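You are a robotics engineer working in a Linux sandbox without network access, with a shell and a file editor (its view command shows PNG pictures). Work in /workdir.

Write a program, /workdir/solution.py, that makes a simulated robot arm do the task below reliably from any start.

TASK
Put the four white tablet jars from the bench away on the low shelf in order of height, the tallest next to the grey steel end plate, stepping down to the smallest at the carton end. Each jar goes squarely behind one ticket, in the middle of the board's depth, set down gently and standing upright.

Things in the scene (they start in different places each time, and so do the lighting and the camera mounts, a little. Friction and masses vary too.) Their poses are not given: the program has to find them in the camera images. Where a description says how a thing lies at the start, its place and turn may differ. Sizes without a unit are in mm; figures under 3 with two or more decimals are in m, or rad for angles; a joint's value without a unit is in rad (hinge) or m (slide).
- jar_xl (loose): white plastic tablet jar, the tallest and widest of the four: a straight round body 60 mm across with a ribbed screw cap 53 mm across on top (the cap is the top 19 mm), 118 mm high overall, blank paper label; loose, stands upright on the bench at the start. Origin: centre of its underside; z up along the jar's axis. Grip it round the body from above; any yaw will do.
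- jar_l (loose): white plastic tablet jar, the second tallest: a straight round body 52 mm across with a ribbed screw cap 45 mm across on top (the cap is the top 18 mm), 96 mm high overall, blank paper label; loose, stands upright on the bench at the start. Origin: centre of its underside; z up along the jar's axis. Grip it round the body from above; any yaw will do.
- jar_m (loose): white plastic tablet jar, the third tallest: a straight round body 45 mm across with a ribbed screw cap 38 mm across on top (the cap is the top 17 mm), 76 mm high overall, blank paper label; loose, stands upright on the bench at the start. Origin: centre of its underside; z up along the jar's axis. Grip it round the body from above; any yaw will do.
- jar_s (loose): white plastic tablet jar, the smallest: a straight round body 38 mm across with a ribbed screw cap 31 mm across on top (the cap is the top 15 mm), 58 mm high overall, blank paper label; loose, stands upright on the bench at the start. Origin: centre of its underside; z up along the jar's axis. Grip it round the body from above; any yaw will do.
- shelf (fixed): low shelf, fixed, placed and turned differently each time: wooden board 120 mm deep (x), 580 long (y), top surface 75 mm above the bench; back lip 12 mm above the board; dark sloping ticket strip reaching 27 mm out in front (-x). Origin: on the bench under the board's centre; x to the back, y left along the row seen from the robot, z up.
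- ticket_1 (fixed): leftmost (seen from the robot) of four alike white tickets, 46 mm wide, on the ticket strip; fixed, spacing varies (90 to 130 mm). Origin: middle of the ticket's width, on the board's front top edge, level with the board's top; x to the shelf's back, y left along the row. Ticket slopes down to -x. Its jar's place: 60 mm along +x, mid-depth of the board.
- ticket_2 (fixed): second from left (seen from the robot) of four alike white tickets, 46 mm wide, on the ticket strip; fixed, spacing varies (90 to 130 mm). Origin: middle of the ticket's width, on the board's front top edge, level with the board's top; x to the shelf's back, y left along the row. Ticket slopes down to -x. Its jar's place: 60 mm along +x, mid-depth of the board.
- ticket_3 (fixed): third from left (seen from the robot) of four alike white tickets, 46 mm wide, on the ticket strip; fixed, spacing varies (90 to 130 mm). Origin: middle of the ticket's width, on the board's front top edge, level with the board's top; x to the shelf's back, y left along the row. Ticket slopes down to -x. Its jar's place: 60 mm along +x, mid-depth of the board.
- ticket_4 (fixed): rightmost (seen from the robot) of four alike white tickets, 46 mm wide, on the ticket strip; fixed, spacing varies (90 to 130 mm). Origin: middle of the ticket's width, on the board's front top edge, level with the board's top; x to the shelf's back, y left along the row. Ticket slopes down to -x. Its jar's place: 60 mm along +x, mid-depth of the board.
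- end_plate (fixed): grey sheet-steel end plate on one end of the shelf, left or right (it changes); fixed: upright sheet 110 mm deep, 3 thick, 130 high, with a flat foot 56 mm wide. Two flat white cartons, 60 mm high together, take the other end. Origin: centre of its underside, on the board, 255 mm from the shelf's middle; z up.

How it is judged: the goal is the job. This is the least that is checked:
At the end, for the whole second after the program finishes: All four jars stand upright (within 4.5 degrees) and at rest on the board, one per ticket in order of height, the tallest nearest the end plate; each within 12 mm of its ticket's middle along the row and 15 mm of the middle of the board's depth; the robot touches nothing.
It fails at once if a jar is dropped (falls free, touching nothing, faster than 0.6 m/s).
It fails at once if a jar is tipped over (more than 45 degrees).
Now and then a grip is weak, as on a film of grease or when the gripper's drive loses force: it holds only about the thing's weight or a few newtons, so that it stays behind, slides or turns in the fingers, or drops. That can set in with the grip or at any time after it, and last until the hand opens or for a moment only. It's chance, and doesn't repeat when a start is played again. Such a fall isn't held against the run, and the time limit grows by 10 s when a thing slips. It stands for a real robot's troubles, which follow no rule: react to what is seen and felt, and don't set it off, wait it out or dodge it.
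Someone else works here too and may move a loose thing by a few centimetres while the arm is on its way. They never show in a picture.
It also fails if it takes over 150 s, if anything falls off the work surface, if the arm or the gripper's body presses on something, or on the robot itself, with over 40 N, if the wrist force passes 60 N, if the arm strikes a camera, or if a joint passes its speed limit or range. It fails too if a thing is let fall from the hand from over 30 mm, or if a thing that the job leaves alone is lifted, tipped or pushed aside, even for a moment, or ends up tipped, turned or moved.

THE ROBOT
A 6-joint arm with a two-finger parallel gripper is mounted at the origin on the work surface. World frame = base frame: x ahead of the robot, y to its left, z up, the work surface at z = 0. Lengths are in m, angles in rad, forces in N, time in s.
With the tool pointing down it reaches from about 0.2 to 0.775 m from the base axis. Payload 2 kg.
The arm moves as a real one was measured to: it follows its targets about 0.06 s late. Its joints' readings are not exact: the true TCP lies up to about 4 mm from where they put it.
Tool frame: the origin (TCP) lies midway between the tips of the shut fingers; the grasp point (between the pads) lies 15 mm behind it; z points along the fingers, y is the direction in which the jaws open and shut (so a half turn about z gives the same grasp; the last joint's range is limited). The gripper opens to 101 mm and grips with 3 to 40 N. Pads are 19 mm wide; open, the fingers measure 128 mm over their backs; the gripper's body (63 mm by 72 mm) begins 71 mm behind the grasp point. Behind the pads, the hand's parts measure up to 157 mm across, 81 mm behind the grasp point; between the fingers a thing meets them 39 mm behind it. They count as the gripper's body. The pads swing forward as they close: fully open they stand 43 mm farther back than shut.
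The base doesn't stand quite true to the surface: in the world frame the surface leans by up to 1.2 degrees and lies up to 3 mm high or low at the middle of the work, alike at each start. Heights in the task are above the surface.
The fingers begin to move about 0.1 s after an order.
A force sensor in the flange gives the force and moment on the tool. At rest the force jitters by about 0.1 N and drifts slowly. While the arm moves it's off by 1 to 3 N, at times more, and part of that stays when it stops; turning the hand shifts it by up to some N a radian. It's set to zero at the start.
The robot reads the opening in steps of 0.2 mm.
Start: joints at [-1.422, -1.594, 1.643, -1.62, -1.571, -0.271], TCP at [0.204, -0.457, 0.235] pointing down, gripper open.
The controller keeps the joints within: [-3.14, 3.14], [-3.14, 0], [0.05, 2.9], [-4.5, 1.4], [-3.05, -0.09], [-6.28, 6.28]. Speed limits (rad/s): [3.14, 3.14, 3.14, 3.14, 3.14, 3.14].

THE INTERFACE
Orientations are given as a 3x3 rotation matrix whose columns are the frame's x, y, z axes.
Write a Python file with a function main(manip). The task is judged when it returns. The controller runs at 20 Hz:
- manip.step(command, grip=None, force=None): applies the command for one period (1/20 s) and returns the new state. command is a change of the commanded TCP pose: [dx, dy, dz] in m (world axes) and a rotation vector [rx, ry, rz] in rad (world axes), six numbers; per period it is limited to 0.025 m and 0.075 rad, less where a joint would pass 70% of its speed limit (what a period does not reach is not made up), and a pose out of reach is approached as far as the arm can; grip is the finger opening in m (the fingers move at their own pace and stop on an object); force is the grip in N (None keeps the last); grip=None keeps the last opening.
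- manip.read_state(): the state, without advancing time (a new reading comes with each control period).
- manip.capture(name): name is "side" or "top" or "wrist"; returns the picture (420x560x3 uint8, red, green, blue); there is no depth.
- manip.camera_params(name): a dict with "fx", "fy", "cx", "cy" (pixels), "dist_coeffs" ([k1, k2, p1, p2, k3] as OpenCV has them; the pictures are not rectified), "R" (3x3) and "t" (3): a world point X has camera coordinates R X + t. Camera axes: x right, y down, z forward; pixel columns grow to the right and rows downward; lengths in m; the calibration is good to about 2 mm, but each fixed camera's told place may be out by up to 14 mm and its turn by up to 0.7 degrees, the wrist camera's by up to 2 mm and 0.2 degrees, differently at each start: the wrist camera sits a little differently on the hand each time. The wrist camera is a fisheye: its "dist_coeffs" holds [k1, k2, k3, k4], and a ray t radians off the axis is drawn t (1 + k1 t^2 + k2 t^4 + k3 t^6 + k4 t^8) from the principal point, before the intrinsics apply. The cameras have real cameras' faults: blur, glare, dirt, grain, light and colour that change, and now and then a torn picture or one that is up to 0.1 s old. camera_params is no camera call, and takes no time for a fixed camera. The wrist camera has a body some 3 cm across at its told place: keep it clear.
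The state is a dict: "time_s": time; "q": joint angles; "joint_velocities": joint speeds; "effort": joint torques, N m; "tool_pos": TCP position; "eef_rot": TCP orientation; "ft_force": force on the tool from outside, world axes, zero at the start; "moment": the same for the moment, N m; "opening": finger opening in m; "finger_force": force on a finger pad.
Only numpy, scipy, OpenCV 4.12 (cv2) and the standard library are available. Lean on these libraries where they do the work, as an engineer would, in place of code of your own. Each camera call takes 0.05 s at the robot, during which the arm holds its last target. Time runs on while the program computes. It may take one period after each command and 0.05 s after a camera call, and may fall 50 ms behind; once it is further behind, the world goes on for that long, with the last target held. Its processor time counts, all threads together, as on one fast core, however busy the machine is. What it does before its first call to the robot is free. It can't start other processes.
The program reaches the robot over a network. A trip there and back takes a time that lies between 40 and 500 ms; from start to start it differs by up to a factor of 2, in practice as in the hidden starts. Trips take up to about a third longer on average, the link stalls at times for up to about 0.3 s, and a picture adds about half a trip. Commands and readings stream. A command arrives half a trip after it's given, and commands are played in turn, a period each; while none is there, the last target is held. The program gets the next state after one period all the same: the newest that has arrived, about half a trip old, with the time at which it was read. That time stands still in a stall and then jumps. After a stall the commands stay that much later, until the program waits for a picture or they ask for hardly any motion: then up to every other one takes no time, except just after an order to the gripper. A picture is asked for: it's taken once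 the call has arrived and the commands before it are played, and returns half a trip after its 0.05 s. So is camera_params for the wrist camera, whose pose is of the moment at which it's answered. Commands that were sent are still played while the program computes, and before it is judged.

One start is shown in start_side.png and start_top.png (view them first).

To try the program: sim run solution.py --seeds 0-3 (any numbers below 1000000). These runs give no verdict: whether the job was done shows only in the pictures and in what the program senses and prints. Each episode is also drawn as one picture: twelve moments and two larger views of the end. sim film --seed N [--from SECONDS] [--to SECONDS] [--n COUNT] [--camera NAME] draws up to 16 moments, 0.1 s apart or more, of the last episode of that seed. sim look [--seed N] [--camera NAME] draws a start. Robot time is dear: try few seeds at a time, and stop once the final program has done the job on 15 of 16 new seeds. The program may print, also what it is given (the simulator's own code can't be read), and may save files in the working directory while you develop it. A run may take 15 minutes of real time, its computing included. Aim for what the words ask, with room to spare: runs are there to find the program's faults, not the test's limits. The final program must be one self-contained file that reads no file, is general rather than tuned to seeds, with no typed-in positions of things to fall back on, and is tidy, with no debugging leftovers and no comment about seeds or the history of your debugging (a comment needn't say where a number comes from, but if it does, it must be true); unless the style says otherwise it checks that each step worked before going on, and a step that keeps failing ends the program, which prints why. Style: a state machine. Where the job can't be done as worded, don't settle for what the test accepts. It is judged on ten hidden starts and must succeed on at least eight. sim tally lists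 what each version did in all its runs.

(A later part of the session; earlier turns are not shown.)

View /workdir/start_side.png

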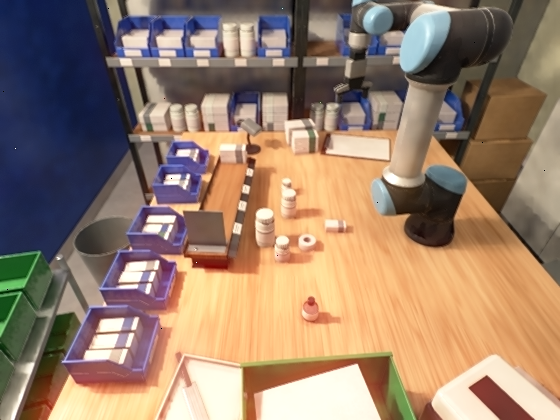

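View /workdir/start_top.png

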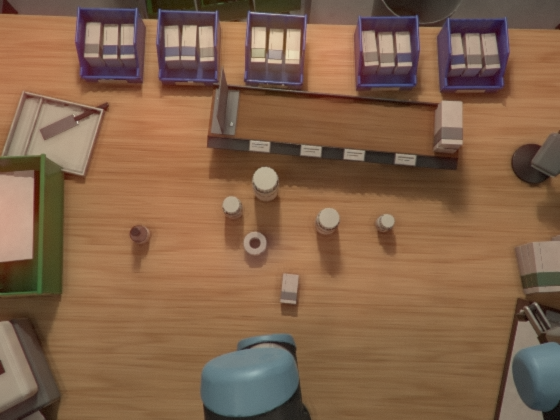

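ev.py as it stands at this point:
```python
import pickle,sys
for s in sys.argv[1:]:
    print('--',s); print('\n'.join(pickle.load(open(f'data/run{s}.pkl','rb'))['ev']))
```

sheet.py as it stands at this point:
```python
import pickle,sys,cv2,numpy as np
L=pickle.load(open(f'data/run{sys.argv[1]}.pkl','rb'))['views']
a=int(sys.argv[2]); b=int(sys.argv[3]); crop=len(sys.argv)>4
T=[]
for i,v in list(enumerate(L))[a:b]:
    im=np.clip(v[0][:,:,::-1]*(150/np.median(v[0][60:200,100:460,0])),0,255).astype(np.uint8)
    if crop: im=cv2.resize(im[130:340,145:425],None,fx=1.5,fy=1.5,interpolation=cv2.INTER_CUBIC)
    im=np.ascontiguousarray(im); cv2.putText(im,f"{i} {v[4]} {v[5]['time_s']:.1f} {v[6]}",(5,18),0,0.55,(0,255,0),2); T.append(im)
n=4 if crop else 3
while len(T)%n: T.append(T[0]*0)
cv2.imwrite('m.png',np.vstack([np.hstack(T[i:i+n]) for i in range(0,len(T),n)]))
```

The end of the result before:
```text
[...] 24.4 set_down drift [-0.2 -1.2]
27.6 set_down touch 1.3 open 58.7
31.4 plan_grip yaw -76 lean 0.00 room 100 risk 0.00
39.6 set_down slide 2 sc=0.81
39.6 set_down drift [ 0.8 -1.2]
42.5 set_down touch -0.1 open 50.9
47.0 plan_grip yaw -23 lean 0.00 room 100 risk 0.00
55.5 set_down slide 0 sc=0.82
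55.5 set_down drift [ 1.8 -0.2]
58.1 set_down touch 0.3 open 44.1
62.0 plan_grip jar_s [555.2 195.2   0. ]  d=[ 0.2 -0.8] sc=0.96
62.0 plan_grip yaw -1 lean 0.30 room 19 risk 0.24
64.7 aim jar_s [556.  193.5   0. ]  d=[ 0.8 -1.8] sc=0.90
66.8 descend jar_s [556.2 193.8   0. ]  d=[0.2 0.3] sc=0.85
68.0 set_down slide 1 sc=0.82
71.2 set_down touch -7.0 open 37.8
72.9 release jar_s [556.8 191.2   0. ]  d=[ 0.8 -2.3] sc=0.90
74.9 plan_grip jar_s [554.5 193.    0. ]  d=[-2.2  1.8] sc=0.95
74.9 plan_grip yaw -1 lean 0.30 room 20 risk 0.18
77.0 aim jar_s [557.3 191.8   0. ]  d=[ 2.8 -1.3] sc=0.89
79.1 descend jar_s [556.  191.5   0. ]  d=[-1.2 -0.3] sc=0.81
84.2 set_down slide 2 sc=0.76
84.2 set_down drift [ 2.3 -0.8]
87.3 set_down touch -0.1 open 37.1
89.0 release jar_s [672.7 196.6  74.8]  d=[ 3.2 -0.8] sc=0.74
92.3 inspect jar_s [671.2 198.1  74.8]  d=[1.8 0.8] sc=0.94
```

```bash
cd /workdir; python3 - <<'E'
import pickle,numpy as np
np.set_printoptions(precision=4,suppress=True,linewidth=160)
for s,w in ((25,[(69.1,70.6),(82.6,83.8)]),(36,[(67.1,68.2)])):
  R=pickle.load(open(f'data/run{s}.pkl','rb'))
  for a,b in w:
    print(s)
    for t in R['trace']:
        if a<t[1]<b: print(t[0],np.array(t[1:5]),np.array(t[8:13]))
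E
python3 ev.py 25 | grep inspect; python3 sheet.py 25 22 38 c
```

View /workdir/m.png

```text
25
grip [69.15    0.5802 -0.0315  0.0131] [ 0.5823 -0.0662  0.2095  0.0599  0.    ]
grip [69.2     0.5802 -0.0315  0.0131] [ 0.1976 -0.0438  0.3154  0.0599  0.    ]
grip [69.2417  0.5802 -0.0315  0.0131] [ 0.7638 -0.1308  0.1321  0.057   0.    ]
grip [69.3     0.5802 -0.0315  0.0132] [0.616  0.0767 0.0575 0.0498 0.    ]
grip [69.3417  0.5802 -0.0315  0.0131] [ 0.507  -0.1106 -0.0252  0.0443  0.    ]
grip [69.3833  0.5802 -0.0315  0.0131] [0.5855 0.1678 0.0808 0.039  0.0867]
grip [69.4417  0.5804 -0.0316  0.0134] [-0.1599 -0.1202  2.4325  0.0369 24.5128]
grip [69.5     0.5804 -0.0315  0.0134] [ 0.3346 -0.3249  2.4081  0.0369 24.5125]
grip [69.5417  0.5804 -0.0315  0.0134] [ 0.5076 -0.1788  2.6951  0.0369 24.5119]
grip [69.6     0.5804 -0.0315  0.0134] [ 0.9532 -0.0913  1.8224  0.0369 23.5519]
lift [69.65    0.5803 -0.0315  0.0133] [ 0.5881 -0.3003  1.009   0.0378  4.1969]
lift [69.7     0.5802 -0.0315  0.0132] [ 0.8075 -0.2381  0.5728  0.038   1.5001]
lift [69.75    0.5802 -0.0315  0.0132] [ 0.6571 -0.4782  0.7056  0.038   1.2991]
lift [69.8     0.5801 -0.0316  0.0132] [ 1.1024 -0.483   0.836   0.038   1.231 ]
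lift [69.8417  0.5796 -0.0315  0.0133] [ 1.2754 -0.3819  0.7835  0.038   1.1976]
lift [69.9     0.5785 -0.0315  0.0134] [ 1.2717 -0.5407  0.2918  0.038   1.1724]
lift [69.95    0.5771 -0.0314  0.0137] [ 1.9576 -0.1129  0.6705  0.038   1.1265]
lift [69.9917  0.5758 -0.0314  0.014 ] [ 1.3519 -0.0862  0.5733  0.038   1.0731]
lift [70.0333  0.5743 -0.0314  0.0143] [ 1.5344 -0.0577  0.4619  0.038   1.1308]
lift [70.1     0.5718 -0.0313  0.0148] [1.0979 0.4233 0.0611 0.038  1.2172]
lift [70.15    0.5701 -0.0313  0.0152] [ 0.8485 -0.3501 -0.1788  0.0378  1.223 ]
lift [70.1917  0.5687 -0.0312  0.0155] [ 0.717  -0.1778 -0.0425  0.0378  1.2152]
lift [70.25    0.5672 -0.0312  0.0158] [ 0.9117 -0.5999  0.1295  0.0378  1.2144]
recover [70.2833  0.5666 -0.0312  0.016 ] [ 1.21   -0.1757  0.2925  0.0378  1.2159]
recover [70.3417  0.566  -0.0312  0.0162] [ 1.2735 -0.4313  0.1858  0.0378  1.2196]
recover [70.4     0.5657 -0.0311  0.0166] [ 0.9112 -0.0219 -0.0073  0.0378  1.2242]
recover [70.45    0.5658 -0.0312  0.0169] [0.7832 0.2946 0.0398 0.0378 1.2407]
set_down [70.5     0.5658 -0.0312  0.017 ] [ 0.9178 -0.2929  0.4426  0.0378  1.2415]
set_down [70.55    0.5658 -0.0312  0.017 ] [ 0.6273 -0.0423  0.5617  0.0378  1.2365]
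25
grip [82.6333  0.5795 -0.0315  0.0132] [-1.9407 -0.6683  8.7563  0.0373 14.7731]
grip [82.675   0.5797 -0.0315  0.0134] [-0.2115 -0.4883  2.6497  0.0369 24.3075]
grip [82.7333  0.5797 -0.0315  0.0135] [ 0.2345 -0.1156  2.8168  0.0369 24.3103]
grip [82.7833  0.5797 -0.0315  0.0135] [ 0.1893  0.0065  2.7118  0.0369 24.3106]
grip [82.8333  0.5797 -0.0315  0.0134] [ 0.6389  0.2457  1.5879  0.0369 24.1728]
lift [82.8833  0.5796 -0.0315  0.0133] [ 0.2284 -0.2304  0.8845  0.0376  6.8856]
lift [82.9333  0.5796 -0.0315  0.0133] [ 0.2669 -0.0512  0.7935  0.0378  4.2196]
lift [82.9833  0.5796 -0.0315  0.0133] [ 0.5017 -0.3662  0.8851  0.0378  3.8994]
lift [83.0333  0.5794 -0.0315  0.0132] [ 0.5366 -0.3547  0.3819  0.0378  3.8723]
lift [83.075   0.579  -0.0315  0.0133] [0.6034 0.1002 0.0157 0.0378 3.8374]
lift [83.125   0.578  -0.0314  0.0134] [ 0.3225 -0.2879 -0.5898  0.0378  3.8159]
lift [83.1833  0.5766 -0.0314  0.0137] [ 0.9354 -0.055   0.1123  0.0378  3.7724]
lift [83.225   0.5753 -0.0313  0.014 ] [1.1641 0.122  0.0026 0.0378 3.7362]
lift [83.275   0.5736 -0.0313  0.0144] [ 1.0979 -0.0729  0.3296  0.0378  3.6887]
lift [83.3333  0.5715 -0.0313  0.0149] [ 0.801  -0.0883 -0.0962  0.0378  3.6311]
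lift [83.375   0.5701 -0.0312  0.0152] [ 0.8385  0.3919 -0.2366  0.0378  3.5911]
lift [83.425   0.5686 -0.0312  0.0155] [0.8682 0.1524 0.1511 0.0378 3.5476]
lift [83.4667  0.5675 -0.0312  0.0158] [ 0.8819 -0.3158 -0.1601  0.0378  3.6629]
recover [83.525   0.5664 -0.0312  0.016 ] [0.799  0.0389 0.0177 0.0378 3.7698]
recover [83.5833  0.5658 -0.0311  0.0162] [ 1.2955  0.1382 -0.2241  0.0378  3.7769]
recover [83.6333  0.5657 -0.0311  0.0166] [1.0652 0.1073 0.3437 0.0378 3.7681]
recover [83.675   0.5657 -0.0311  0.0169] [0.979  0.1109 0.0907 0.0378 3.7686]
set_down [83.7333  0.5658 -0.0311  0.017 ] [0.5829 0.3078 0.2671 0.0378 3.7783]
set_down [83.775   0.5658 -0.0311  0.017 ] [ 1.1063 -0.0677  0.437   0.0378  3.7851]
36
grip [67.1083  0.5618  0.1935  0.0129] [2.1702 2.4914 1.2136 0.0475 0.    ]
grip [67.1583  0.5618  0.1934  0.0129] [2.4206 2.334  1.5566 0.0411 0.3373]
grip [67.2083  0.562   0.1935  0.0132] [ 2.1576  2.2772  2.9825  0.0369 23.7247]
grip [67.2583  0.562   0.1935  0.0132] [ 2.1202  2.4024  3.3775  0.0369 23.883 ]
grip [67.3     0.562   0.1935  0.0132] [ 2.6875  2.4344  3.2984  0.0369 23.8829]
grip [67.35    0.562   0.1935  0.0132] [ 2.4165  2.5754  3.534   0.0369 23.8832]
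grip [67.4     0.562   0.1935  0.0132] [ 2.3852  2.4283  3.2897  0.0369 23.8829]
lift [67.4583  0.562   0.1935  0.0132] [ 2.64    2.1432  3.3827  0.0369 23.8835]
lift [67.5083  0.562   0.1935  0.0132] [ 2.2812  2.6266  1.7936  0.0373 16.4023]
lift [67.5583  0.5618  0.1934  0.0132] [1.9095 2.0346 0.426  0.0376 8.1781]
recover [67.6083  0.5616  0.1934  0.014 ] [ 1.904   1.9658 -0.2333  0.0376  7.3011]
recover [67.6583  0.5615  0.1934  0.0165] [2.7387 2.3297 0.1297 0.0376 7.1666]
recover [67.7083  0.5618  0.1935  0.0195] [2.6372 2.3151 1.2999 0.0376 7.1023]
recover [67.75    0.562   0.1935  0.0203] [2.2681 2.2767 0.6215 0.0376 7.1035]
set_down [67.8     0.5619  0.1935  0.0203] [ 2.0399  2.232  -0.1172  0.0376  7.1042]
set_down [67.8583  0.5618  0.1934  0.0202] [2.0673 2.3357 0.4268 0.0376 7.1042]
set_down [68.1     0.5617  0.1934  0.0201] [2.1441 2.3119 0.1505 0.0376 7.1042]
set_down [68.15    0.5618  0.1934  0.0201] [2.1867 2.3613 0.2075 0.0376 7.104 ]
108.6 inspect jar_m [671.8 118.6  76.2]  d=[ 1.8 -1.3] sc=0.93
108.6 inspect jar_s [674.8 230.6  77.9]  d=[2.2 0.8] sc=0.91
110.2 inspect jar_xl [ 663.8 -101.3   72.6]  d=[-1.2 -2.3] sc=0.87
110.2 inspect jar_l [668.1  24.1  74.6]  d=[ 0.2 -1.8] sc=0.91
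```

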